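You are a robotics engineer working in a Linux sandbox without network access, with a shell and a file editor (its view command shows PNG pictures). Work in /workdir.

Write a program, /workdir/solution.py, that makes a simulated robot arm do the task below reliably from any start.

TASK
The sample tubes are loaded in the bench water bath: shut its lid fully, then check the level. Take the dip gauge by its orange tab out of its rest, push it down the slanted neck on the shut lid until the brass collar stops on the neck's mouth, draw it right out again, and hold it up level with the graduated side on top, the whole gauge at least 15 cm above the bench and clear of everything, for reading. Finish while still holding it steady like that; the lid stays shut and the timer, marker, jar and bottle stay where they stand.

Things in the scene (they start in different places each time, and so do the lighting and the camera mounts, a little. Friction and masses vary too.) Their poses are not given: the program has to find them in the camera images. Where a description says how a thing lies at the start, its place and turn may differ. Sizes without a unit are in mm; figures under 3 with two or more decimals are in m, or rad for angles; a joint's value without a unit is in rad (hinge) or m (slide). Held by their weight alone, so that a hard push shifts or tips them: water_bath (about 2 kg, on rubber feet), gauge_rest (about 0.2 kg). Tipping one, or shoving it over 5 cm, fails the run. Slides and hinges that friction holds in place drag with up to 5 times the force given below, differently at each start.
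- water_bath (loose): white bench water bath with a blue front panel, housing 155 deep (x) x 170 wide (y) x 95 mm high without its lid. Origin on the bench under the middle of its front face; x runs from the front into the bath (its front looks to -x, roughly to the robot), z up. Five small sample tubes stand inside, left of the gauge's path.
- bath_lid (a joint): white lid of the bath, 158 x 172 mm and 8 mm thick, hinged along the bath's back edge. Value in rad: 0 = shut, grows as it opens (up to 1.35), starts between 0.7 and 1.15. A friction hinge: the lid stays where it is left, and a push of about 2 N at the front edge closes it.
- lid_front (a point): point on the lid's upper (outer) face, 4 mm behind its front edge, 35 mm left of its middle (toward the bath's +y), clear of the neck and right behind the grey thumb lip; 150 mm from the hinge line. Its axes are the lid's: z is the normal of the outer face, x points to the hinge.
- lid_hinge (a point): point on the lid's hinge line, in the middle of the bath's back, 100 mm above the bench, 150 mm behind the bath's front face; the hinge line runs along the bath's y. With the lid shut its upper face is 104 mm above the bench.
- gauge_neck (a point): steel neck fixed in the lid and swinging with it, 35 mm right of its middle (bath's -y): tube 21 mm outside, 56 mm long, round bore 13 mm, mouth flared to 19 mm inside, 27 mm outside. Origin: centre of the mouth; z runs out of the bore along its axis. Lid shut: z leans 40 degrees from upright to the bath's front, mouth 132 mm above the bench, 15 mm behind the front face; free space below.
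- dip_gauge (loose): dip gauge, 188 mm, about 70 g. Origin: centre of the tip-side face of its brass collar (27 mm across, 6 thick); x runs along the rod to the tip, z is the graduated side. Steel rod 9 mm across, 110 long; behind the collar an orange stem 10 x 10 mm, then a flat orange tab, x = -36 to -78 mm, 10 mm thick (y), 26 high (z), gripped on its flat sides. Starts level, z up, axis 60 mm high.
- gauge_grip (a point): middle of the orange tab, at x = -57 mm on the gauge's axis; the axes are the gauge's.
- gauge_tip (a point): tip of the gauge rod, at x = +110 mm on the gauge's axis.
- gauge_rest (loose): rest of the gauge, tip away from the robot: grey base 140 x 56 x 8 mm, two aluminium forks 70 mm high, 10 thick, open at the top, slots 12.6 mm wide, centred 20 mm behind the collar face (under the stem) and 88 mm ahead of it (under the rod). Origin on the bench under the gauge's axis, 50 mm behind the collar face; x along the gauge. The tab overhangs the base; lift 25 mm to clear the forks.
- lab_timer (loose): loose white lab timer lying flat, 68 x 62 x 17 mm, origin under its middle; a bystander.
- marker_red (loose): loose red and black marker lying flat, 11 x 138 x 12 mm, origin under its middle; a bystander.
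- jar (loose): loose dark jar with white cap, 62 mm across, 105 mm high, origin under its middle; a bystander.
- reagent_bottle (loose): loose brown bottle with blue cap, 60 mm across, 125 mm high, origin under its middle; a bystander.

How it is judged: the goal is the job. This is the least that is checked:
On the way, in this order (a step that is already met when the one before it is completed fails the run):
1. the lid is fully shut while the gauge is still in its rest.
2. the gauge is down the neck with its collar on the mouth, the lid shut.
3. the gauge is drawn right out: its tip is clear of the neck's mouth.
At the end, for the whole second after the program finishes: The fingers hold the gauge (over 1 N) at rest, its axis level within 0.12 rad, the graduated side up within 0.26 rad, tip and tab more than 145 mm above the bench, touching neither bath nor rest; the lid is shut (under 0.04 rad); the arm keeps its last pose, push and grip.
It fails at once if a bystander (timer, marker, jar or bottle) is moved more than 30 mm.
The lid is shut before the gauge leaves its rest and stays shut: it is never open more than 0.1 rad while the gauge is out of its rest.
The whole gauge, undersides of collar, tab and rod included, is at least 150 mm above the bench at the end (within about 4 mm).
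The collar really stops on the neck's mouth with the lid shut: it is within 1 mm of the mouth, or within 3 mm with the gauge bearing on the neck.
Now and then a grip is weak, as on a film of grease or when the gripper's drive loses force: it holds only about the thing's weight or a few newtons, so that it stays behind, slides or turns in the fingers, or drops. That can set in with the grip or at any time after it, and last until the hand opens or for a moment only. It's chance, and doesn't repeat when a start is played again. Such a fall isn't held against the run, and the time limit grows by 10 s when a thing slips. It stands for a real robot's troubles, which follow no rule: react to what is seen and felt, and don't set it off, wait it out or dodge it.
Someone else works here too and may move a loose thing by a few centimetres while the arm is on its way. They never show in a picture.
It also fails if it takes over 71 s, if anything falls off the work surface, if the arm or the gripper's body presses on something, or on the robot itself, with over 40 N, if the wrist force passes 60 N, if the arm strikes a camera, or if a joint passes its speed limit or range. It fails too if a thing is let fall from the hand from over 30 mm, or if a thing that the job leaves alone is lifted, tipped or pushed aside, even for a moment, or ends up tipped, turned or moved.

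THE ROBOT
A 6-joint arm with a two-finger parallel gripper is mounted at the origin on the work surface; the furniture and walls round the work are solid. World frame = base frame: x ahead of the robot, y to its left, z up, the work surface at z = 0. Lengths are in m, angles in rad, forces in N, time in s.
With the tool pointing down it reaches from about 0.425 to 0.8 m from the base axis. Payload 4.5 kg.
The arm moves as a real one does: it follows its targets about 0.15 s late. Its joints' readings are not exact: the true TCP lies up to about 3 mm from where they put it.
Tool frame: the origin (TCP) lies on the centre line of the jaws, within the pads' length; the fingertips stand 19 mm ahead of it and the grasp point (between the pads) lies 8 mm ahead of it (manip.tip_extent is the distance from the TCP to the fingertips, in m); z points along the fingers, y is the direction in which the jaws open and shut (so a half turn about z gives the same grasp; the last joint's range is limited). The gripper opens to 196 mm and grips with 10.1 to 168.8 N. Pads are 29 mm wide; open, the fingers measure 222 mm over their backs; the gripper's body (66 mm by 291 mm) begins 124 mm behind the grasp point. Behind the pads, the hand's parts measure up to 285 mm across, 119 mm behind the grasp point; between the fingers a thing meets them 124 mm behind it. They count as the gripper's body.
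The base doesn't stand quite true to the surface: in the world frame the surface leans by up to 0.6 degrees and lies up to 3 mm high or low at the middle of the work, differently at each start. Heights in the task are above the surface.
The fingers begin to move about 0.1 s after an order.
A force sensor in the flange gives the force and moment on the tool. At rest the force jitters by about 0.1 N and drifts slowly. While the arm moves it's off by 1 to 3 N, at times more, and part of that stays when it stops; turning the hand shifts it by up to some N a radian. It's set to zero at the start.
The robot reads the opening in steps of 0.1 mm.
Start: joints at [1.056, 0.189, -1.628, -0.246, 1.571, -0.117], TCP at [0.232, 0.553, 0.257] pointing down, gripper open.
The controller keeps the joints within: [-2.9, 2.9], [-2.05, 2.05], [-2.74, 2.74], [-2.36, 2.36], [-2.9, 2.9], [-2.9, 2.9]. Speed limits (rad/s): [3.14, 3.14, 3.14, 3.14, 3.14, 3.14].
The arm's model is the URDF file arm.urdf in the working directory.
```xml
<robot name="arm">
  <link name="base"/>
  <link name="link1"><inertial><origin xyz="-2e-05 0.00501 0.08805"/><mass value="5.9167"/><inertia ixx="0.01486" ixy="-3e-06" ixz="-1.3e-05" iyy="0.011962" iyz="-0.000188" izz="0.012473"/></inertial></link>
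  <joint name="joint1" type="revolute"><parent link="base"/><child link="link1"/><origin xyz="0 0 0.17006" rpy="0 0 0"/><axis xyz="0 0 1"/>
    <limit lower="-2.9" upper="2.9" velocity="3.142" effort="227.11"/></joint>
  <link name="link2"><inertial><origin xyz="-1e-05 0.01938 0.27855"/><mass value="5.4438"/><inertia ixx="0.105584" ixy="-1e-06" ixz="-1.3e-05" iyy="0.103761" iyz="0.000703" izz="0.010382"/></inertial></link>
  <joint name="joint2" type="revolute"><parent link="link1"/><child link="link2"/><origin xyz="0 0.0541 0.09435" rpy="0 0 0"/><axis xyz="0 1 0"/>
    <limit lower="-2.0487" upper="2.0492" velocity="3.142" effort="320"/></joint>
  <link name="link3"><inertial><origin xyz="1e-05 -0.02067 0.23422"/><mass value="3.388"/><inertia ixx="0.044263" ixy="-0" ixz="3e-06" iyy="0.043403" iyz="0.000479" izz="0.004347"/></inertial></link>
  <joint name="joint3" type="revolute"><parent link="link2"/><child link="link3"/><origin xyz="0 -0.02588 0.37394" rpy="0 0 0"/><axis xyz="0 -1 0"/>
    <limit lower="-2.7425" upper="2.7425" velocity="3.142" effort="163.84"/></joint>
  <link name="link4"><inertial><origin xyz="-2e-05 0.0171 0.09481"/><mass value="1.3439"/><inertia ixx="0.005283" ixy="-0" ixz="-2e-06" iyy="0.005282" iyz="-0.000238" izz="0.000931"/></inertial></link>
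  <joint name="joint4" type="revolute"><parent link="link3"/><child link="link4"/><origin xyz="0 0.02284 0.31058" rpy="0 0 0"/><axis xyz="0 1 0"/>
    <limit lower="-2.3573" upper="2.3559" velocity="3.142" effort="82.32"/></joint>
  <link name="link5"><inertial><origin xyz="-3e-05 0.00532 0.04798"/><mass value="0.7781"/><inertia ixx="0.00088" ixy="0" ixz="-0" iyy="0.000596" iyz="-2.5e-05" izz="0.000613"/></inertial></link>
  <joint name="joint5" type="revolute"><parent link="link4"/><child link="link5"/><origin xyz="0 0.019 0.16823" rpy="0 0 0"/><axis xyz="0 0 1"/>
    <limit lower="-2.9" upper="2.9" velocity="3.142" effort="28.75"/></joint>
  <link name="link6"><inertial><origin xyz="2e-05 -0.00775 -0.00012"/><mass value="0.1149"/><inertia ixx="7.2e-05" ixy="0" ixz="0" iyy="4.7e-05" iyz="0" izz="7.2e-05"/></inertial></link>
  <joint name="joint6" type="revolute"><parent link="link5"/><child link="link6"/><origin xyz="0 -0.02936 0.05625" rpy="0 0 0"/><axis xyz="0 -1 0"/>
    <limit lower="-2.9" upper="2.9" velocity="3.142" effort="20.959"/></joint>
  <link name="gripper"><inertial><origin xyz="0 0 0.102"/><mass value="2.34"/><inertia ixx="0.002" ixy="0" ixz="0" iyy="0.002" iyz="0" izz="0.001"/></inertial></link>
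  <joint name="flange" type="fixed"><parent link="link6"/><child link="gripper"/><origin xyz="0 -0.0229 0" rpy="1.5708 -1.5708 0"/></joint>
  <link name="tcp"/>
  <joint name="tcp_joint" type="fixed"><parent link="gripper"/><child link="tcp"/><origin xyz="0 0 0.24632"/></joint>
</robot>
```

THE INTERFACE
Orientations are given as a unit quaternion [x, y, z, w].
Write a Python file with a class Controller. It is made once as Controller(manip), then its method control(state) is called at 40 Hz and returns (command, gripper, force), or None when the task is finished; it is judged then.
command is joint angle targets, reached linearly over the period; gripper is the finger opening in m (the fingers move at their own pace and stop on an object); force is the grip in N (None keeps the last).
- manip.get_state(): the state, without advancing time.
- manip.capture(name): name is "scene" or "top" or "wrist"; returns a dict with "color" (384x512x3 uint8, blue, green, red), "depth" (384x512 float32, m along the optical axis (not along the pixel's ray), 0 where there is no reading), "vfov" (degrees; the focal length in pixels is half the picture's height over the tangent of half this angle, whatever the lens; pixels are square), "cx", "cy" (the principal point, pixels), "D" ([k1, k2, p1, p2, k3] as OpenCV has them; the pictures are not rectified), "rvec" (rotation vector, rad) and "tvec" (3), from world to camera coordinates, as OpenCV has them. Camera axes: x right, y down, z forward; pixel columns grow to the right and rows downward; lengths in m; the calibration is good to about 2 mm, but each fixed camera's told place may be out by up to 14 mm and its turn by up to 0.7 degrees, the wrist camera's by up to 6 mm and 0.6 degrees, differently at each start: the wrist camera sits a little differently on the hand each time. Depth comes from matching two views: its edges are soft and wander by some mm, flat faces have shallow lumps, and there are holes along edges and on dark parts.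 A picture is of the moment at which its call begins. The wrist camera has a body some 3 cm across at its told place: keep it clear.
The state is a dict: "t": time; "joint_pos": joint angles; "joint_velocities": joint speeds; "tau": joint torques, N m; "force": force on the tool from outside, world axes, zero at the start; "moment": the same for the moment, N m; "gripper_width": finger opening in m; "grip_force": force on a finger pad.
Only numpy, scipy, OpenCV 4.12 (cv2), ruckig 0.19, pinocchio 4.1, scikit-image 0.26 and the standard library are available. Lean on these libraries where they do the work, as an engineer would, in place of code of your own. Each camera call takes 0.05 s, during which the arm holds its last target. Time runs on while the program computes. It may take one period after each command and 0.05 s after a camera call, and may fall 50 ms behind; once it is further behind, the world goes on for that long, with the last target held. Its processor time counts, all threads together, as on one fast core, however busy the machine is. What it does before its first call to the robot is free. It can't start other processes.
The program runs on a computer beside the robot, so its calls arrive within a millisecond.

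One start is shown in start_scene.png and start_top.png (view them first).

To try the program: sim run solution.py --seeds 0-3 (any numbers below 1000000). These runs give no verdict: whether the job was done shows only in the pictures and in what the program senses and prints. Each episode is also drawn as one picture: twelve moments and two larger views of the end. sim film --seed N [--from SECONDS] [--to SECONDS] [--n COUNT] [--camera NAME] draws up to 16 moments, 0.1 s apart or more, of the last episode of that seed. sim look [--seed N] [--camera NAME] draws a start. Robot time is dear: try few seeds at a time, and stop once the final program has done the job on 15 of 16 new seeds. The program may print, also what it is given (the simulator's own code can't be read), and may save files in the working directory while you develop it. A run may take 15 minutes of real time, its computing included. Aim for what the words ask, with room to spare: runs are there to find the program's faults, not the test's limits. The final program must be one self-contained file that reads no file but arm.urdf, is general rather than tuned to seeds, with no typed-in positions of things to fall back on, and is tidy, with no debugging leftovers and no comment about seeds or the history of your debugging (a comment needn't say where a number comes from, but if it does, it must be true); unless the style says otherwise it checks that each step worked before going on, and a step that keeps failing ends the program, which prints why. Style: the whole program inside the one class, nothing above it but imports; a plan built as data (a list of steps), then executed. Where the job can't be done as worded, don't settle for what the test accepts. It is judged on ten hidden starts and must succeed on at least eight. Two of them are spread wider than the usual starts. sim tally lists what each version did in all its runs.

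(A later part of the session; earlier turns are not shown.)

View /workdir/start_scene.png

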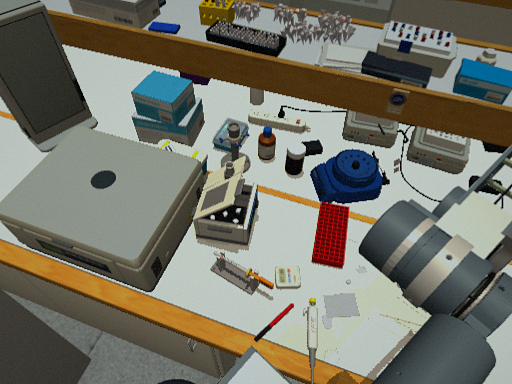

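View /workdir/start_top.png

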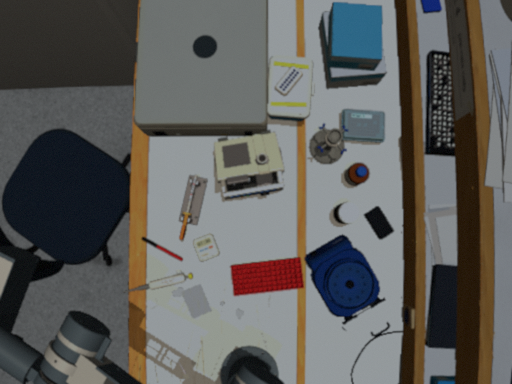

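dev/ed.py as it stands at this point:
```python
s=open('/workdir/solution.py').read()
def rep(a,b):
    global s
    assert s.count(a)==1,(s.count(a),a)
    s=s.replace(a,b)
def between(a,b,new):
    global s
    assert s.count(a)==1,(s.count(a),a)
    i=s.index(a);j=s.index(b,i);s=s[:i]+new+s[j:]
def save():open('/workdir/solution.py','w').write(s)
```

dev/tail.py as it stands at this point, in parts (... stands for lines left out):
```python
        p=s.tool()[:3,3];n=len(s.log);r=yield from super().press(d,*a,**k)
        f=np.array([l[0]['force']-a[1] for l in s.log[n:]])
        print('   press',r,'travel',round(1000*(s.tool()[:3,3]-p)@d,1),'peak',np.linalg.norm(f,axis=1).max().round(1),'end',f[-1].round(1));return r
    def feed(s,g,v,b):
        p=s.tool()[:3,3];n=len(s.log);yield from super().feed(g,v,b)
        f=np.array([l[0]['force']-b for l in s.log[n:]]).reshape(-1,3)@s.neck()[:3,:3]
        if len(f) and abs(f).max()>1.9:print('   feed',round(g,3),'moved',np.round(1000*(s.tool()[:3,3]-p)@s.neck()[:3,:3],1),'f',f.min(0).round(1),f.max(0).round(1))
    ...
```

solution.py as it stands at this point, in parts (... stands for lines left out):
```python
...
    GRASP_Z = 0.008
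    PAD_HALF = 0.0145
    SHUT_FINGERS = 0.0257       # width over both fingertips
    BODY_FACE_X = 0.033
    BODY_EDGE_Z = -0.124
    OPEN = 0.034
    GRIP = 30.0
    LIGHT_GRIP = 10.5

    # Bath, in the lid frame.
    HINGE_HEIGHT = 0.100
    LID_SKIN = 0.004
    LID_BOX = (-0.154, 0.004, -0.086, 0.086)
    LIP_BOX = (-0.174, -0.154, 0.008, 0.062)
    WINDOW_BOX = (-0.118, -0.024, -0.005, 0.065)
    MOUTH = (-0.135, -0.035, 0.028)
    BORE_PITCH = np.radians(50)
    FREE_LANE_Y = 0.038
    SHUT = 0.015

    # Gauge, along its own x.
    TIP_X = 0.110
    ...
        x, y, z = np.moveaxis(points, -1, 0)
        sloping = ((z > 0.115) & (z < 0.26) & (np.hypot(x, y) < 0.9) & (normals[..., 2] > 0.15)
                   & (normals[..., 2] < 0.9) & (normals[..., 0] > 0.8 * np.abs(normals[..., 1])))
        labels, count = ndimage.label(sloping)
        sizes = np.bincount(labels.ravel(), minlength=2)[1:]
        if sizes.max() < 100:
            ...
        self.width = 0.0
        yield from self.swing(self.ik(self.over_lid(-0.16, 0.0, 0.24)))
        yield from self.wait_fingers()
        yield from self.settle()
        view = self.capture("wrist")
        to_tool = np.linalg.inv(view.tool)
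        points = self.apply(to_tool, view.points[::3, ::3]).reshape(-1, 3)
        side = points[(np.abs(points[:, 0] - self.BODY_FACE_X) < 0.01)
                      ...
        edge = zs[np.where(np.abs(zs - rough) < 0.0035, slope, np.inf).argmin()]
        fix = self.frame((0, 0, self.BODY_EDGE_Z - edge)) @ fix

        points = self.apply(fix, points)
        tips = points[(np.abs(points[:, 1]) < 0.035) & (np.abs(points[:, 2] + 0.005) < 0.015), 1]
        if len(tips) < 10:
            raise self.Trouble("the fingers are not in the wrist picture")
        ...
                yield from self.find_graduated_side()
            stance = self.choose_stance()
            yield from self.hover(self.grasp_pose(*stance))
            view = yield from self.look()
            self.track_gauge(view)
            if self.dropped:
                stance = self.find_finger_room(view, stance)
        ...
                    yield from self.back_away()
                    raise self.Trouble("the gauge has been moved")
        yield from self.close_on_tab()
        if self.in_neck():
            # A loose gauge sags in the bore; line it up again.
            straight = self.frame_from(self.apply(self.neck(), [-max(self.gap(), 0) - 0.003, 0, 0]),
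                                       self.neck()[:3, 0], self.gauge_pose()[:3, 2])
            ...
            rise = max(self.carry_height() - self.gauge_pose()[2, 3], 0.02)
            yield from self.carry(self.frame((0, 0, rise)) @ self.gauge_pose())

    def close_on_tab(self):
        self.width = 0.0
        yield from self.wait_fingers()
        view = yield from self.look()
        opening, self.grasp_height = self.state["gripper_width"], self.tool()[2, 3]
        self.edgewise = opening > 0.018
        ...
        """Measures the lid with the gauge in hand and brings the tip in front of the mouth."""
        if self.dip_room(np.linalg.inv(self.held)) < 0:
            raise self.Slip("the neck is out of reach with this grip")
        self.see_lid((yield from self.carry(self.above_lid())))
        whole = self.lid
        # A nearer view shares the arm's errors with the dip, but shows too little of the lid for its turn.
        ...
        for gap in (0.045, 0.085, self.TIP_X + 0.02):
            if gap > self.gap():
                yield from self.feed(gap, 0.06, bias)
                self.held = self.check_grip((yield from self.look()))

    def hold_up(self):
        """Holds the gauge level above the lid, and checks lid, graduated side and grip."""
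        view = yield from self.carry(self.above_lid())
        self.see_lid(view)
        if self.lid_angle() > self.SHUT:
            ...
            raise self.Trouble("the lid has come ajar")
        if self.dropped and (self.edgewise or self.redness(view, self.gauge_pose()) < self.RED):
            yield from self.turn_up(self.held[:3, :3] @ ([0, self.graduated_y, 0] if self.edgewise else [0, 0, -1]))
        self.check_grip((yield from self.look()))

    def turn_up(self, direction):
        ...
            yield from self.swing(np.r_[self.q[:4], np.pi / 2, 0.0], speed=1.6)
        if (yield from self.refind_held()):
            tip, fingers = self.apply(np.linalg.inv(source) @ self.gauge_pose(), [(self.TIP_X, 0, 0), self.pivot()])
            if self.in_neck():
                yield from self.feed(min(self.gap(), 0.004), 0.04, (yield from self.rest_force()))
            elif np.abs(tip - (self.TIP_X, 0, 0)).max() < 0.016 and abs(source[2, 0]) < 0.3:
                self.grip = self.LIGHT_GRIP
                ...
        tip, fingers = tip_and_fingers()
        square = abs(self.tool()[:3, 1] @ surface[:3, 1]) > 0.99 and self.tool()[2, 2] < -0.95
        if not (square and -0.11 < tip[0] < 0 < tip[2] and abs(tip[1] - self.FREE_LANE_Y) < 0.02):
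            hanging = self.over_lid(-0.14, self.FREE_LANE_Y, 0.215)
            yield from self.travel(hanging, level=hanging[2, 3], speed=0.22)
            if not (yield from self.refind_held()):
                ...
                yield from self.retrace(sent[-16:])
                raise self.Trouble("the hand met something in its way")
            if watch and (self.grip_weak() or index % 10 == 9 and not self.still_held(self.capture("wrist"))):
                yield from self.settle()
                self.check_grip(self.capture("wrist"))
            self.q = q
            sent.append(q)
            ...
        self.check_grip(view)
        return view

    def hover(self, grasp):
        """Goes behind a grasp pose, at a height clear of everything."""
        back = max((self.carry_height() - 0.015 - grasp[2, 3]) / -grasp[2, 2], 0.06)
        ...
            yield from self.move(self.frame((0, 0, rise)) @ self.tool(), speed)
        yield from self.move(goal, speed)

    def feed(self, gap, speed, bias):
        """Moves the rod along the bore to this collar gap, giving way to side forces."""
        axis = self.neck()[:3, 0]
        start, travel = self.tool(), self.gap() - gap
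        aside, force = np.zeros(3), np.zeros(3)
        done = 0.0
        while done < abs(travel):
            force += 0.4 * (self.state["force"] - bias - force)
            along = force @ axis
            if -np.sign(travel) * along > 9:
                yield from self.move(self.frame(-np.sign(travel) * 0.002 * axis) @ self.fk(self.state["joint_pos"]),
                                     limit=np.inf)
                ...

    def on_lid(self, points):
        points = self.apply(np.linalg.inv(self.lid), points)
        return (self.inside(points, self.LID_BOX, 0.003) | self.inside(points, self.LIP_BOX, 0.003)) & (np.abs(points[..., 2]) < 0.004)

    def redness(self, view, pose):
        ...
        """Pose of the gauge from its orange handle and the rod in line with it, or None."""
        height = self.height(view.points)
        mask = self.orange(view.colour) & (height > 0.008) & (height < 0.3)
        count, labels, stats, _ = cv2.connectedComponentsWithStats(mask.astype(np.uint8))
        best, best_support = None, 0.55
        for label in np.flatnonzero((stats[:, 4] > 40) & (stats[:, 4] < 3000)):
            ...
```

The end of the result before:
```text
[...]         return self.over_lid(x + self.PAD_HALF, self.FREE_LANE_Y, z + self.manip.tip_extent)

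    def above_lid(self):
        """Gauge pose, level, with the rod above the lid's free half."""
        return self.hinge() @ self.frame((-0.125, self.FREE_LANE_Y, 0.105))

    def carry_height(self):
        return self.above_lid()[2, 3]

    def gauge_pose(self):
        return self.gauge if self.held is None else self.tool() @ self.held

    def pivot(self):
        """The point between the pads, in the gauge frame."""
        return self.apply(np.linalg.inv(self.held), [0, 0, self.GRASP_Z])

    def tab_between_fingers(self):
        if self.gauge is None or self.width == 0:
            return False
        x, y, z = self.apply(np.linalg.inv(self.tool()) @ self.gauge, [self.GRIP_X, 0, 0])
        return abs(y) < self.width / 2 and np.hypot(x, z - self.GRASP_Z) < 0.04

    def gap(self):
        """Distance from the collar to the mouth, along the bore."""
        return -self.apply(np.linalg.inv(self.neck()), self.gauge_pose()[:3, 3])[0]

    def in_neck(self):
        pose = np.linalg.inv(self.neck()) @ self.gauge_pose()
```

```bash
cd /workdir/dev; python3 - <<'E'
from ed import *
between("        if self.in_neck():\n            # A loose gauge","    def close_on_tab",'''        yield from self.carry(self.first_lift(), speed=0.05)

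    def first_lift(self):
        """Gauge pose just off its support, where a bad grip shows while it does no harm."""
        pose = self.gauge_pose()
        if self.in_neck():
            # A loose gauge sags in the bore, so it is lined up again.
            return self.frame_from(self.apply(self.neck(), [-max(self.gap(), 0) - 0.003, 0, 0]),
                                   self.neck()[:3, 0], pose[:3, 2])
        lifted = self.frame((0, 0, 0.009)) @ pose
        # On the bench its tip may lie against something, so there it is drawn back as it rises.
        freed = lifted @ self.frame((-0.018, 0, 0))
        on_bench = self.height(pose[:3, 3]) < 0.036
        return freed if on_bench and self.room([freed @ np.linalg.inv(self.held)]) > 0 else lifted

''')
rep("self.see_lid((yield from self.carry(self.above_lid())))","self.see_lid((yield from self.carry_over_lid()))")
rep("view = yield from self.carry(self.above_lid())","view = yield from self.carry_over_lid()")
rep("    def hover(self",'''    def carry_over_lid(self):
        rise = self.carry_height() - self.apply(self.gauge_pose(), [self.GRIP_X, 0, 0])[2]
        if rise > 0.02:
            yield from self.carry(self.frame((0, 0, rise)) @ self.gauge_pose())
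        return (yield from self.carry(self.above_lid()))

    def hover(self''')
rep('''            hanging = self.over_lid(''','''            if np.linalg.norm(tip - self.MOUTH) < 0.05:
                # Rising here could hook the rod under the neck and open the lid.
                yield from self.move(self.frame(-0.045 * self.gauge_pose()[:3, 0]) @ self.tool(), speed=0.12)
            hanging = self.over_lid(''')
rep("def feed(self, gap, speed, bias):","def feed(self, gap, speed, bias, watch=True):")
rep('''        while done < abs(travel):
''','''        while done < abs(travel):
            if watch and self.grip_weak():
                self.check_grip((yield from self.look()))
''')
rep("0.04, (yield from self.rest_force()))","0.04, (yield from self.rest_force()), watch=False)")
rep('''                yield from self.settle()
                self.check_grip(self.capture("wrist"))
''','''                self.check_grip((yield from self.look()))
''')
rep("labels, count = ndimage.label(sloping)","labels, _ = ndimage.label(sloping)")
rep("count, labels, stats, _ =","_, labels, stats, _ =")
rep('''        yield from self.settle()
        view = self.capture("wrist")
        to_tool''','''        view = yield from self.look()
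        to_tool''')
rep("        points = self.apply(fix, points)\n","        # The middle of the jaws: roughly from the fingertips' depth, exactly from their two outer edges.\n        points = self.apply(fix, points)\n")
rep("        return (self.inside(points, self.LID_BOX, 0.003) | self.inside(points, self.LIP_BOX, 0.003)) & (np.abs(points[..., 2]) < 0.004)",'''        outline = self.inside(points, self.LID_BOX, 0.003) | self.inside(points, self.LIP_BOX, 0.003)
        return outline & (np.abs(points[..., 2]) < 0.004)''')
rep("    BODY_FACE_X = 0.033\n    BODY_EDGE_Z = -0.124\n","    BODY_FACE_X = 0.033         # the body's side that faces the wrist camera\n    BODY_EDGE_Z = -0.124        # where that side ends\n")
rep("    LID_SKIN = 0.004\n    LID_BOX = (-0.154, 0.004, -0.086, 0.086)","    LID_SKIN = 0.004            # outer face above the hinge line\n    LID_BOX = (-0.154, 0.004, -0.086, 0.086)    # x from, x to, y from, y to")
rep("    FREE_LANE_Y = 0.038\n    SHUT = 0.015\n","    FREE_LANE_Y = 0.038         # clear of the neck\n    SHUT = 0.015                # largest lid angle that counts as shut\n")
rep("    # Bath, in the lid frame.","    # Bath, in the lid frame. Thumb lip and window were measured in wrist pictures.")
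rep("    HINGE_HEIGHT = 0.100\n","    HINGE_HEIGHT = 0.100        # above the bench\n")
save()
E
cd ..; sed -i 's/def feed(s,g,v,b):/def feed(s,g,v,b,**k):/; s/super().feed(g,v,b)/super().feed(g,v,b,**k)/' dev/tail.py; awk 'length>120{print FNR": "$0}' solution.py; sed -n '575,$p' solution.py
```

```text
615:         """Stance (lean, skew, shift along the tab) of the fingers that leaves most room in the joints, at the pick and at the neck."""
        return self.frame_from(self.gauge[:3, 3], self.gauge[:3, 0], [0, 0, 1])

    def roll(self):
        return np.arctan2(self.gauge[2, 1], self.gauge[2, 2])

    def lies_flat(self):
        return self.dropped and abs(self.roll()) > 1.05

    def fingertip_depth(self, tool):
        """How far the fingertips' lowest corner is below the grasp point."""
        corners = [(x, y, self.manip.tip_extent - self.GRASP_Z) for x in (-self.PAD_HALF, self.PAD_HALF)
                   for y in (-self.OPEN, self.OPEN)]
        return -(corners @ tool[2, :3]).min()

    def grasp_pose(self, lean, skew, along):
        """Tool pose at the tab, clear of what it lies on. The closing jaws square up a small roll or skew."""
        roll = self.roll() - np.pi / 2 * np.sign(self.roll()) * self.lies_flat()
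        roll = np.clip(roll, -0.5, 0.5) if abs(roll) > 0.4 and self.in_neck() else 0.0
        pose = self.upright() @ self.frame((along, 0, 0), roll=roll) @ self.grip_frame(lean) @ self.frame(yaw=skew)
        grasp = self.apply(pose, [0, 0, self.GRASP_Z])
        on_lid = self.apply(np.linalg.inv(self.lid), grasp)
        clear = on_lid[2] if self.inside(on_lid, self.LID_BOX, 0.035) and on_lid[2] > 0 else self.height(grasp)
        return self.frame((0, 0, max(self.fingertip_depth(pose) + 0.002 - clear, 0))) @ pose

    def dip_room(self, grip):
        """As room(), for the poses over the bath with this tool pose on the gauge; the camera must stay high."""
        seated = self.neck() @ self.frame((0.005, 0, 0)) @ grip
        if self.height(self.apply(seated, self.camera_place)) < 0.235:
            return -1.0
        return self.room([seated, self.neck() @ self.frame((-0.13, 0, 0)) @ grip, self.above_lid() @ grip])

    def room(self, poses):
        """How comfortably the arm reaches all these poses: up to 0.6; -1 if it does not."""
        try:
            qs = np.array([self.ik(pose) for pose in poses])
        except self.Trouble:
            return -1.0
        return min(3 * (self.JOINT_RANGE - np.abs(qs)).min(), np.abs(qs[:, 2]).min() - 0.3, 0.6)

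    def choose_stance(self):
        """Stance (lean, skew, shift along the tab) of the fingers that leaves most room in the joints, at the pick and at the neck."""
        def merit(stance):
            grasp, grip = self.grasp_pose(*stance), self.grip_frame(stance[0])
            pick = self.room([grasp, grasp @ self.frame((0, 0, -0.13))])
            later = self.room([self.above_lid() @ grip]) if self.dipped else self.dip_room(grip)
            return pick > 0, min(pick, later)

        for skew in (0, 0.18, -0.18, 0.34, -0.34):
            stance = max(((lean, skew, 0.0) for lean in np.radians([10, 5, 15, 0, 20, -5, -10, -20, -30])), key=merit)
            if merit(stance)[0]:
                return stance
        raise self.Trouble("the gauge lies out of reach")

    # ------------------------------------------------------------------ motion

    def fk(self, q):
        pin.framesForwardKinematics(self.model, self.data, np.asarray(q, float))
        return self.data.oMf[self.tcp_id].homogeneous.copy()

    def tool(self):
        """The commanded tool pose."""
        return self.fk(self.q)

    def ik(self, goal, q=None):
        q = np.array(self.q if q is None else q)
        for _ in range(60):
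            pose = self.fk(q)
            error = np.r_[goal[:3, 3] - pose[:3, 3], pin.log3(goal[:3, :3] @ pose[:3, :3].T)]
            if np.linalg.norm(error) < 1e-5:
                q[5] = (q[5] + np.pi) % (2 * np.pi) - np.pi
                if np.all(np.abs(q) < self.JOINT_RANGE) and q[2] < 0:
                    return q
                break
            jacobian = pin.computeFrameJacobian(self.model, self.data, q, self.tcp_id, pin.LOCAL_WORLD_ALIGNED)
            step = jacobian.T @ np.linalg.solve(jacobian @ jacobian.T + 1e-6 * np.eye(6), error)
            q += step * min(1.0, 0.25 / np.abs(step).max())
        raise self.Trouble(f"out of reach: {np.round(goal[:3, 3], 3)}")

    def progress(self, duration):
        """Minimum-jerk progress from 0 to 1, one value per period."""
        u = np.linspace(0, 1, max(int(np.ceil(duration / self.DT)), 2) + 1)[1:]
        return u ** 3 * (10 - 15 * u + 6 * u ** 2)

    def run_joints(self, path, limit, bias=None, watch=False):
        """Sends a joint path; stops on a force over the limit or, if watching, on a slip."""
        bias = self.state["force"] if bias is None else bias
        sent = [self.q]
        for index, q in enumerate(path):
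            if np.linalg.norm(self.state["force"] - bias) > limit:
                yield from self.retrace(sent[-16:])
                raise self.Trouble("the hand met something in its way")
            if watch and (self.grip_weak() or index % 10 == 9 and not self.still_held(self.capture("wrist"))):
                self.check_grip((yield from self.look()))
            self.q = q
            sent.append(q)
            yield

    def retrace(self, path):
        for q in path[::-2] + path[:1]:
            self.q = q
            yield
        yield from self.settle()

    def swing(self, goal, speed=1.2):
        """Move in joint space."""
        duration = max(1.875 * np.abs(goal - self.q).max() / speed, 0.4)
        yield from self.run_joints(self.q + np.outer(self.progress(duration), goal - self.q), 25)

    def follow(self, pose_at, duration, limit=20, bias=None, watch=False):
        """Moves the tool along pose_at(0..1), solved in full beforehand."""
        while True:
            path = [self.q]
            for u in self.progress(duration):
                path.append(self.ik(pose_at(u), path[-1]))
            excess = np.abs(np.diff(path, axis=0)).max() / self.DT / self.JOINT_SPEED
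            if excess <= 1:
                break
            if duration > 8:
                raise self.Trouble("the path runs through a singularity")
            duration *= 1.1 * excess
        yield from self.run_joints(path[1:], limit, bias, watch)

    def move(self, goal, speed=0.35, about=None, **guards):
        """Straight move to a tool pose; the tool-frame point 'about' is the one that goes straight."""
        spin = self.ik(goal)[5] - self.q[5]
        if abs(spin) > 1.5:
            yield from self.swing(self.q + [0, 0, 0, 0, 0, spin], speed=self.JOINT_SPEED)
        about = self.frame() if about is None else about
        start, end, back = self.tool() @ about, goal @ about, np.linalg.inv(about)
        shift, turn = end[:3, 3] - start[:3, 3], pin.log3(start[:3, :3].T @ end[:3, :3])

        def pose_at(u):
            return pin.SE3(start[:3, :3] @ pin.exp3(u * turn), start[:3, 3] + u * shift).homogeneous @ back

        travel = max(np.linalg.norm(shift), np.linalg.norm((goal - self.tool())[:3, 3]), 0.3 * np.linalg.norm(turn))
        yield from self.follow(pose_at, max(1.875 * travel / speed, np.sqrt(4 * travel), 0.2), **guards)

    def carry(self, gauge_goal, speed=0.25, limit=12):
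        """Takes the held gauge to a pose, its tip going straight; returns the picture that checked the grip."""
        yield from self.move(gauge_goal @ np.linalg.inv(self.held), speed,
                             self.held @ self.frame((self.TIP_X, 0, 0)), limit=limit, watch=True)
        view = yield from self.look()
        self.check_grip(view)
        return view

    def carry_over_lid(self):
        rise = self.carry_height() - self.apply(self.gauge_pose(), [self.GRIP_X, 0, 0])[2]
        if rise > 0.02:
            yield from self.carry(self.frame((0, 0, rise)) @ self.gauge_pose())
        return (yield from self.carry(self.above_lid()))

    def hover(self, grasp):
        """Goes behind a grasp pose, at a height clear of everything."""
        back = max((self.carry_height() - 0.015 - grasp[2, 3]) / -grasp[2, 2], 0.06)
        yield from self.travel(grasp @ self.frame((0, 0, -back)))

    def travel(self, goal, level=None, speed=0.35):
        """Rises clear of everything on the bench first, then moves."""
        rise = (level or self.carry_height() - 0.015) - self.tool()[2, 3]
        if rise > 0.005:
            yield from self.move(self.frame((0, 0, rise)) @ self.tool(), speed)
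        yield from self.move(goal, speed)

    def feed(self, gap, speed, bias, watch=True):
        """Moves the rod along the bore to this collar gap, giving way to side forces."""
        axis = self.neck()[:3, 0]
        start, travel = self.tool(), self.gap() - gap
        aside, force = np.zeros(3), np.zeros(3)
        done = 0.0
        while done < abs(travel):
            if watch and self.grip_weak():
                self.check_grip((yield from self.look()))
            force += 0.4 * (self.state["force"] - bias - force)
            along = force @ axis
            if -np.sign(travel) * along > 9:
                yield from self.move(self.frame(-np.sign(travel) * 0.002 * axis) @ self.fk(self.state["joint_pos"]),
                                     limit=np.inf)
                raise self.Trouble("the rod is blocked")
            side = force - along * axis
            size = np.linalg.norm(side)
            if size > 2.0:
                aside += side / size * min(0.0008 * (size - 2.0), 0.005) * self.DT
            ramp = np.sqrt(2 * 0.2 * min(done, abs(travel) - done)) + 0.004
            done = min(done + min(speed / max(size / 4, 1), ramp) * self.DT, abs(travel))
            self.q = self.ik(self.frame(np.sign(travel) * done * axis + aside) @ start)
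            yield

    def press(self, direction, reach, bias, ceiling, dwell=0.15):
        """Creeps along a direction until the force rises as at a hard stop; True if one was met."""
        start, speed = self.tool(), 0.004
        pushes = []
        for step in range(int(reach / speed / self.DT)):
            pushes.append(-(self.state["force"] - bias) @ direction)
            if pushes[-1] > min(ceiling, max(np.median(pushes[-20:]), 0) + 6) and step > 8:
                self.q = self.ik(self.frame(max(step - 5, 0) * speed * self.DT * direction) @ start)
                yield from self.wait(0.2 + dwell)
                return True
            self.q = self.ik(self.frame(step * speed * self.DT * direction) @ start)
            yield
        yield from self.settle()
        return False

    def wait(self, duration):
        for _ in range(round(duration / self.DT)):
            yield

    def settle(self):
        yield from self.wait(0.15)
        for _ in range(20):
            if np.abs(self.state["joint_velocities"]).max() < 0.01:
                break
            yield

    def wait_fingers(self):
        yield from self.wait(0.2)
        for _ in range(40):
            before = self.state["gripper_width"]
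            yield from self.wait(0.075)
            if abs(self.state["gripper_width"] - before) < 0.00015:
                break

    def rest_force(self):
        yield from self.settle()
        forces = []
        for _ in range(5):
            yield
            forces.append(self.state["force"])
        return np.mean(forces, axis=0)

    # ------------------------------------------------------------------ pictures

    def look(self):
        yield from self.settle()
        return self.capture("wrist")

    def capture(self, name):
        """A picture with its world points; the wrist camera's pose is corrected once calibrated."""
        tool = self.fk(self.manip.get_state()["joint_pos"])
        shot = self.manip.capture(name)
        rows, columns = shot["depth"].shape
        focal = rows / 2 / np.tan(np.radians(shot["vfov"]) / 2)
        matrix = np.array([[focal, 0, shot["cx"]], [0, focal, shot["cy"]], [0, 0, 1]])
        distortion = np.asarray(shot["D"], float)
        if name not in self.rays:
            pixels = np.mgrid[:rows, :columns][::-1].reshape(2, -1).T.astype(np.float32)
            flat = cv2.undistortPoints(pixels[:, None], matrix, distortion).reshape(rows, columns, 2)
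            self.rays[name] = np.dstack([flat, np.ones((rows, columns), np.float32)])
        pose = pin.SE3(pin.exp3(np.ravel(shot["rvec"])), np.ravel(shot["tvec"])).inverse().homogeneous
        if name == "wrist" and self.camera_fix is not None:
            pose = tool @ self.camera_fix @ np.linalg.inv(tool) @ pose
        depth = np.where(shot["depth"] > 0, shot["depth"], np.float32(np.nan))
        points = cv2.transform(self.rays[name] * depth[..., None], pose[:3])
        return SimpleNamespace(colour=shot["color"], depth=depth, points=points, pose=pose, tool=tool,
                               matrix=matrix, distortion=distortion)

    def project(self, view, points):
        """Pixel coordinates (negative when far out of view) and depths of world points."""
        local = self.apply(np.linalg.inv(view.pose), points)
        pixels = cv2.projectPoints(local.reshape(-1, 3), np.zeros(3), np.zeros(3), view.matrix, view.distortion)[0]
        pixels = pixels.reshape(*local.shape[:-1], 2).astype(np.float32)
        pixels[np.linalg.norm(local[..., :2], axis=-1) > 1.5 * local[..., 2]] = -10
        return pixels, local[..., 2]

    def sample_colour(self, view, grid):
        return cv2.remap(view.colour.astype(np.float32), self.project(view, grid)[0], None, cv2.INTER_LINEAR,
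                         borderMode=cv2.BORDER_REPLICATE)

    def sample_points(self, view, grid):
        """What the camera sees in the direction of each grid point (NaN: nothing), and how far behind it."""
        pixels, depth = self.project(view, grid)
        seen = cv2.remap(view.points, pixels, None, cv2.INTER_NEAREST, borderValue=(np.nan,) * 4)
        return seen, (seen - view.pose[:3, 3]) @ view.pose[:3, 2] - depth

    def see_bench(self, view):
        points = view.points[::4, ::4].reshape(-1, 3)
        points = points[(np.abs(points[:, 2]) < 0.012) & (np.hypot(*(points[:, :2] - self.lid[:2, 3]).T) < 0.4)]
        if len(points) > 500:
            centre, normal = self.fit_plane(points)
            self.bench = np.r_[-normal[:2], normal @ centre] / normal[2]

    def height(self, points):
        """Height above the bench."""
        return points[..., 2] - points[..., :2] @ self.bench[:2] - self.bench[2]

    def see_lid(self, view):
        """Updates the lid's pose: plane and outline from depth, then, once it is down, its window from colour."""
        if self.held is None:
            self.see_bench(view)
        lid = self.lid_plane(view)
        lid = lid @ self.match_outline(view, lid)
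        if lid[2, 2] < 0.9:
            lid = self.on_hinge(lid)
        else:
            for reach in (0.007, 0.003):
                lid = lid @ self.match_window(view, lid, reach)
        self.lid = lid

    def on_hinge(self, lid):
        """Slides an open lid's frame along its slope to the hinge's height."""
        above = self.height(self.apply(lid, [0, 0, -self.LID_SKIN])) - self.HINGE_HEIGHT
        return lid @ self.frame((-above / lid[2, 0], 0, 0))
< truncated lines 303-366 >
...st be seen round the rod."""
        tube = self.apply(self.gauge_pose(), [[(self.gap() + x, y, 0.009) for x in np.arange(0.002, 0.016, 0.002)
                                               for y in (-0.004, 0, 0.004)]])
        behind = self.sample_points(view, tube)[1]
        behind = behind[np.isfinite(behind)]
        if len(behind) > 5 and abs(np.median(behind)) > 0.008:
            raise self.Trouble("the rod is not in the neck")

    # ------------------------------------------------------------------ seeing the gauge

    def gauge_distance(self, points):
        """Signed distance of points, given in the gauge frame, from its surface."""
        x, y, z = np.moveaxis(points, -1, 0)
        radial = np.hypot(y, z)
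        if self.edgewise:
            y, z = z, y

        def solid(rounding, *beyond):
            beyond = np.stack(beyond) + rounding
            return np.linalg.norm(np.maximum(beyond, 0), axis=0) + np.minimum(beyond.max(axis=0), 0) - rounding

        return np.min([solid(0.004, np.abs(x - 0.050) - 0.060, radial - self.ROD_RADIUS),
                       solid(0.0, np.abs(x + 0.003) - 0.003, radial - self.COLLAR_RADIUS),
                       solid(0.001, np.abs(x + 0.025) - 0.020, np.abs(y) - 0.005, np.abs(z) - 0.005),
                       solid(0.003, np.abs(x - self.GRIP_X) - 0.021, np.abs(y) - self.TAB_THICKNESS / 2,
                             np.abs(z) - self.TAB_HEIGHT / 2)], axis=0)

    def ridge(self, poses):
        """Sample points along the axis of the gauge in each pose."""
        return poses[:, None, :3, 3] + self.RIDGE_X[:, None] * poses[:, None, :3, 0]

    def gauge_support(self, view, poses, tolerance, least=6):
        """For each pose, the share of its unhidden axis along which the depth picture shows the gauge.

        The share is taken of no fewer than 'least' samples.
        """
        poses = np.array(poses)
        ridge = self.ridge(poses)
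        seen, behind = self.sample_points(view, ridge)
        local = np.einsum("nki,nij->nkj", seen - poses[:, None, :3, 3], poses[:, :3, :3])
        distance = np.abs(self.gauge_distance(local))
        hits = (distance < tolerance) & (behind < 0.002) & (np.abs(local[..., 0] - self.RIDGE_X) < 0.025)
        on_hand = self.apply(np.linalg.inv(view.tool), seen)
        on_hand = (on_hand[..., 2] < 0.022) & (on_hand[..., 0] < 0.04) & ~hits
        hidden = np.isnan(behind) | (behind < 0) & (on_hand | self.on_neck(ridge))
        hits &= ~hidden
        quality = np.where(hits, 1 - 0.3 * distance / tolerance, 0)
        return quality.sum(axis=1) / np.maximum((~hidden).sum(axis=1), least)

    def on_neck(self, points):
        """Which points lie in the neck or in line with it, past its mouth."""
        x, y, z = np.moveaxis(self.apply(np.linalg.inv(self.neck()), points), -1, 0)
        return (x > -0.001) & (np.hypot(y, z) < 0.017)

    def on_lid(self, points):
        points = self.apply(np.linalg.inv(self.lid), points)
        outline = self.inside(points, self.LID_BOX, 0.003) | self.inside(points, self.LIP_BOX, 0.003)
        return outline & (np.abs(points[..., 2]) < 0.004)

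    def redness(self, view, pose):
        """How much the scale's red marks stand out on the rod."""
        side = np.cross(pose[:3, 0], pose[:3, 3] - view.pose[:3, 3])
        axis = self.apply(pose, [(x, 0, 0) for x in np.arange(0.035, 0.1, 0.0007)])
        grid = axis[:, None] + np.linspace(-0.004, 0.004, 9)[:, None] * side / np.linalg.norm(side)
        blue, green, red = cv2.split(cv2.blur(self.sample_colour(view, grid), (3, 3)))
        excess = (red - np.maximum(green, blue)) / (red + 20)
        return (excess - np.median(excess, axis=0)).max()

    @staticmethod
    def orange(picture):
        hue, saturation, value = cv2.split(cv2.cvtColor(picture, cv2.COLOR_BGR2HSV))
        return (hue >= 4) & (hue <= 17) & (saturation > 95) & (value > 60)

    def fit_gauge(self, view, pose, free=(0, 1, 2, 3, 4, 5)):
        """Refines a gauge pose on the depth picture; 'free' picks among its three shifts and three turns."""
        span = self.project(view, self.apply(pose, [(x, 0, 0) for x in (-0.08, self.TIP_X)]))[0]
        band = cv2.line(np.zeros(view.depth.shape, np.uint8), *span.astype(int).tolist(), 1, 44) > 0
        depth = np.nan_to_num(view.depth, nan=9.0)
        step = cv2.morphologyEx(depth, cv2.MORPH_GRADIENT, cv2.getStructuringElement(cv2.MORPH_CROSS, (3, 3)))
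        band &= (step < 0.04 * depth) & (self.height(view.points) > 0.004)
        points, orange = view.points[band].astype(float), self.orange(view.colour)[band]
        other = (view.colour[band].max(axis=1) < 50) | self.on_neck(points) | self.on_lid(points)
        free = list(free)

        def misfit(change, local):
            return np.log1p((self.gauge_distance(self.apply(np.linalg.inv(change), local)) / 0.0015) ** 2).sum()

        def twist(p):
            full = np.zeros(6)
            full[free] = p
            return pin.exp6(full).homogeneous

        for reach in (0.010, 0.007, 0.004):
            local = self.apply(np.linalg.inv(pose), points)
            near = self.gauge_distance(local) < reach
            if reach == 0.007:
                # Slide and roll have side minima, so they are scanned on the handle.
                handle = local[orange & (np.hypot(local[:, 1], local[:, 2]) < 0.018) & (np.abs(local[:, 0]) < 0.1)][::2]
                rolls = np.arange(-1.5, 1.6, 0.25) if 3 in free else [0.0]
                if len(handle) > 20:
                    pose = pose @ min((self.frame((x, 0, 0), roll=roll) for x in np.arange(-0.012, 0.013, 0.003)
                                       for roll in rolls), key=lambda change: misfit(change, handle))
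                    local = self.apply(np.linalg.inv(pose), points)
                    near = self.gauge_distance(local) < reach
            use = near & (orange | ~other & (local[:, 0] > 0.003))
            if use.sum() < 30:
                break
            local = local[use][::max(use.sum() // 500, 1)]
            anchor = np.array([0.3, 0.3, 0.3, 0.004, 0.02, 0.02])[free]
            fit = least_squares(lambda p: np.r_[self.gauge_distance(self.apply(twist(-p), local)), anchor * p],
                                np.zeros(len(free)), loss="cauchy", f_scale=0.0012, max_nfev=10,
                                x_scale=np.array([1, 1, 1, 80, 12, 12])[free] * 0.004, ftol=1e-3, gtol=None)
            pose = pose @ twist(fit.x)
        pose = pose @ self.frame((self.collar_offset(view, pose), 0, 0))
        return pose if 3 not in free or pose[2, 2] > 0 else pose @ self.frame(roll=np.pi)

    def collar_offset(self, view, pose):
        """Where along the axis the brass gives way to steel, which colour shows more sharply than depth."""
        eye = self.apply(np.linalg.inv(pose), view.pose[:3, 3])
        if abs(eye[0]) > 0.7 * np.linalg.norm(eye):
            return 0.0
        radius = self.COLLAR_RADIUS if eye[0] < 0 or self.on_neck(self.apply(pose, [0.004, 0, 0])) else self.ROD_RADIUS
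        xs = np.arange(-0.008, 0.012, 0.0002)
        grid = xs[:, None] * [1, 0, 0] + radius * np.r_[0, eye[1:]] / np.linalg.norm(eye[1:])
        blue, _, red = self.sample_colour(view, self.apply(pose, grid[None]))[0].T
        warmth = (red - blue) / (red + blue + 10)
        warm = np.flatnonzero(warmth > np.median(warmth[-20:]) + 0.12)
        return xs[warm[-1]] if len(warm) and abs(xs[warm[-1]]) < 0.006 else 0.0

    def stands_out(self, view, pose):
        """Whether the handle is seen side-on, orange along its length and with open space on both sides."""
        ray = pose[:3, 3] - view.pose[:3, 3]
        side = np.cross(pose[:3, 0], ray / np.linalg.norm(ray))
        axis = self.apply(pose, [(x, 0, 0) for x in np.arange(-0.075, -0.01, 0.005)])
        colours = self.sample_colour(view, axis[None]).astype(np.uint8)
        if np.linalg.norm(side) < 0.55 or self.orange(colours).mean() < 0.5:
            return False
        side *= 0.02 / np.linalg.norm(side)
        behind = self.sample_points(view, np.stack([axis + side, axis - side]))[1]
        return np.mean(np.abs(behind + 0.007) < 0.009) < 0.25

    def detect_gauge(self, view):
        """Pose of the gauge from its orange handle and the rod in line with it, or None."""
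        height = self.height(view.points)
        mask = self.orange(view.colour) & (height > 0.008) & (height < 0.3)
        _, labels, stats, _ = cv2.connectedComponentsWithStats(mask.astype(np.uint8))
        best, best_support = None, 0.55
        for label in np.flatnonzero((stats[:, 4] > 40) & (stats[:, 4] < 3000)):
            points = view.points[labels == label]
            points = points[np.isfinite(points[:, 0])].astype(float)
            if len(points):
                points = points[np.abs(points[:, 2] - np.median(points[:, 2])) < 0.04]
            if len(points) < 30:
                continue
            centre = points.mean(axis=0)
            axis = np.linalg.svd(points - centre, full_matrices=False)[2][0]
            low, high = np.percentile((points - centre) @ axis, [1, 99])
            if not 0.045 < high - low < 0.1 or abs(axis[2]) > 0.95 or np.hypot(*centre[:2]) > 0.9:
                continue
            sunk = 0.006 * (centre - view.pose[:3, 3]) / np.linalg.norm(centre - view.pose[:3, 3])
            guesses = []
            for way, front, back in ((axis, high, low), (-axis, -low, -high)):
                yaw, pitch = np.arctan2(way[1], way[0]), -np.arcsin(way[2])
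                for collar in {round(front, 2), round(back + 0.076, 2)}:
                    guesses += [self.frame(centre + sunk, yaw + swing, pitch + dip) @ self.frame((collar, 0, 0))
                                for swing in np.arange(-0.15, 0.16, 0.03) for dip in np.arange(-0.3, 0.31, 0.06)]
            over_bore = np.linalg.norm(self.apply(np.linalg.inv(self.neck()), centre)[1:]) < 0.025
            least = 7 if over_bore else len(self.RIDGE_X)
            support = self.gauge_support(view, guesses, 0.007, least)
            share = 0
            for index in np.argsort(-support)[:3]:
                if support[index] > 0.4 and share < 0.8:
                    pose = self.fit_gauge(view, guesses[index])
                    share = self.gauge_support(view, [pose], 0.005, least)[0]
                    if share > best_support and self.height(pose[:3, 3]) > 0.008 and self.stands_out(view, pose):
                        best, best_support = pose, share
        return best

    def search_gauge(self):
        """Looks from where the hand is, then from above the bath and round it."""
        for spot in (None, (-0.26, 0.0, 0.35), (-0.2, 0.0, 0.0), (-0.2, -0.16, 0.1), (-0.2, 0.16, 0.1)):
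            if spot is not None:
                x, y, tilt = spot
                yield from self.travel(self.over_lid(x, y, 0.2) @ self.frame(pitch=-tilt))
            self.gauge = self.detect_gauge((yield from self.look()))
            if self.gauge is not None:
                return
        raise self.Trouble("the gauge is nowhere to be seen")

    def track_gauge(self, view):
        self.see_bench(view)
        self.gauge = self.fit_gauge(view, self.gauge)
        if self.gauge_support(view, [self.gauge], 0.0035)[0] < 0.65:
            self.gauge = self.detect_gauge(view)
        if self.gauge is None:
            raise self.Trouble("lost sight of the gauge")

    def see_held(self, view, guess):
        """The gauge's pose in the tool frame, where the pads keep it in the jaws' middle plane; None if gone."""
        if self.state["gripper_width"] < 0.006:
            return None
        pitch = np.arctan2(guess[2, 0], guess[0, 0])
        guess = self.frame((guess[0, 3], 0, guess[2, 3]), pitch=-pitch, roll=np.pi)
        pose = self.fit_gauge(view, view.tool @ guess, (0, 2, 4))
        if self.gauge_support(view, [pose], 0.003)[0] < 0.6:
            return None
        return np.linalg.inv(view.tool) @ pose

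    def grip_weak(self):
        return self.state["grip_force"] < 0.5 * self.grip

    def still_held(self, view):
        return self.gauge_support(view, [view.tool @ self.held], 0.005)[0] > 0.6

    def check_grip(self, view):
        """Returns the gauge's pose in the hand, unless the part in sight has shifted."""
        if self.grip_weak():
            raise self.Slip(f"the grip has fallen to {self.state['grip_force']:.1f} N")
        now = self.see_held(view, self.held)
        ends = [(self.GRIP_X, 0, 0), (self.gap() if self.in_neck() else self.TIP_X, 0, 0)]
        if now is None or np.linalg.norm(self.apply(now, ends) - self.apply(self.held, ends), axis=1).max() > 0.004:
            raise self.Slip("the gauge has slipped in the fingers")
        return now

    # ------------------------------------------------------------------ geometry

    @staticmethod
    def frame(position=(0, 0, 0), yaw=0.0, pitch=0.0, roll=0.0):
        pose = np.eye(4)
        pose[:3, :3] = pin.rpy.rpyToMatrix(float(roll), float(pitch), float(yaw))
        pose[:3, 3] = position
        return pose

    @staticmethod
    def frame_from(position, x, z):
        """Frame with this x axis, its z axis as near to z as can be."""
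        x = x / np.linalg.norm(x)
        y = np.cross(z, x)
        y /= np.linalg.norm(y)
        pose = np.eye(4)
        pose[:3] = np.c_[x, y, np.cross(x, y), position]
        return pose

    @staticmethod
    def apply(pose, points):
        return np.asarray(points) @ pose[:3, :3].T + pose[:3, 3]

    @staticmethod
    def inside(points, box, margin=0.0):
        x, y = points[..., 0], points[..., 1]
        return (x > box[0] - margin) & (x < box[1] + margin) & (y > box[2] - margin) & (y < box[3] + margin)

    @staticmethod
    def normals(points, gap):
        """Unit normals of a picture of points, facing the camera."""
        down, right = (np.roll(points, -gap, axis) - np.roll(points, gap, axis) for axis in (0, 1))
        normals = np.cross(down, right)
        return normals / (np.linalg.norm(normals, axis=-1, keepdims=True) + 1e-12)

    @staticmethod
    def fit_plane(points):
        """Centre and upward normal of a plane through the points, outliers trimmed."""
        kept = points = points.astype(float)
        for _ in range(5):
            centre = kept.mean(axis=0)
            normal = np.linalg.eigh(np.cov(kept.T))[1][:, 0]
            kept = points[np.abs((points - centre) @ normal) <= 2.2 * np.std((kept - centre) @ normal)]
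        return centre, normal if normal[2] > 0 else -normal

    @staticmethod
    def first_peak(profile, floor):
        """Fractional index of the first peak above the floor; NaN if there is none."""
        before, at, after = profile[:-2], profile[1:-1], profile[2:]
        peaks = np.flatnonzero((at > floor) & (at >= before) & (at > after))
        if not len(peaks):
            return np.nan
        i = peaks[0]
        return i + 1 + 0.5 * (before[i] - after[i]) / (before[i] - 2 * at[i] + after[i])
```

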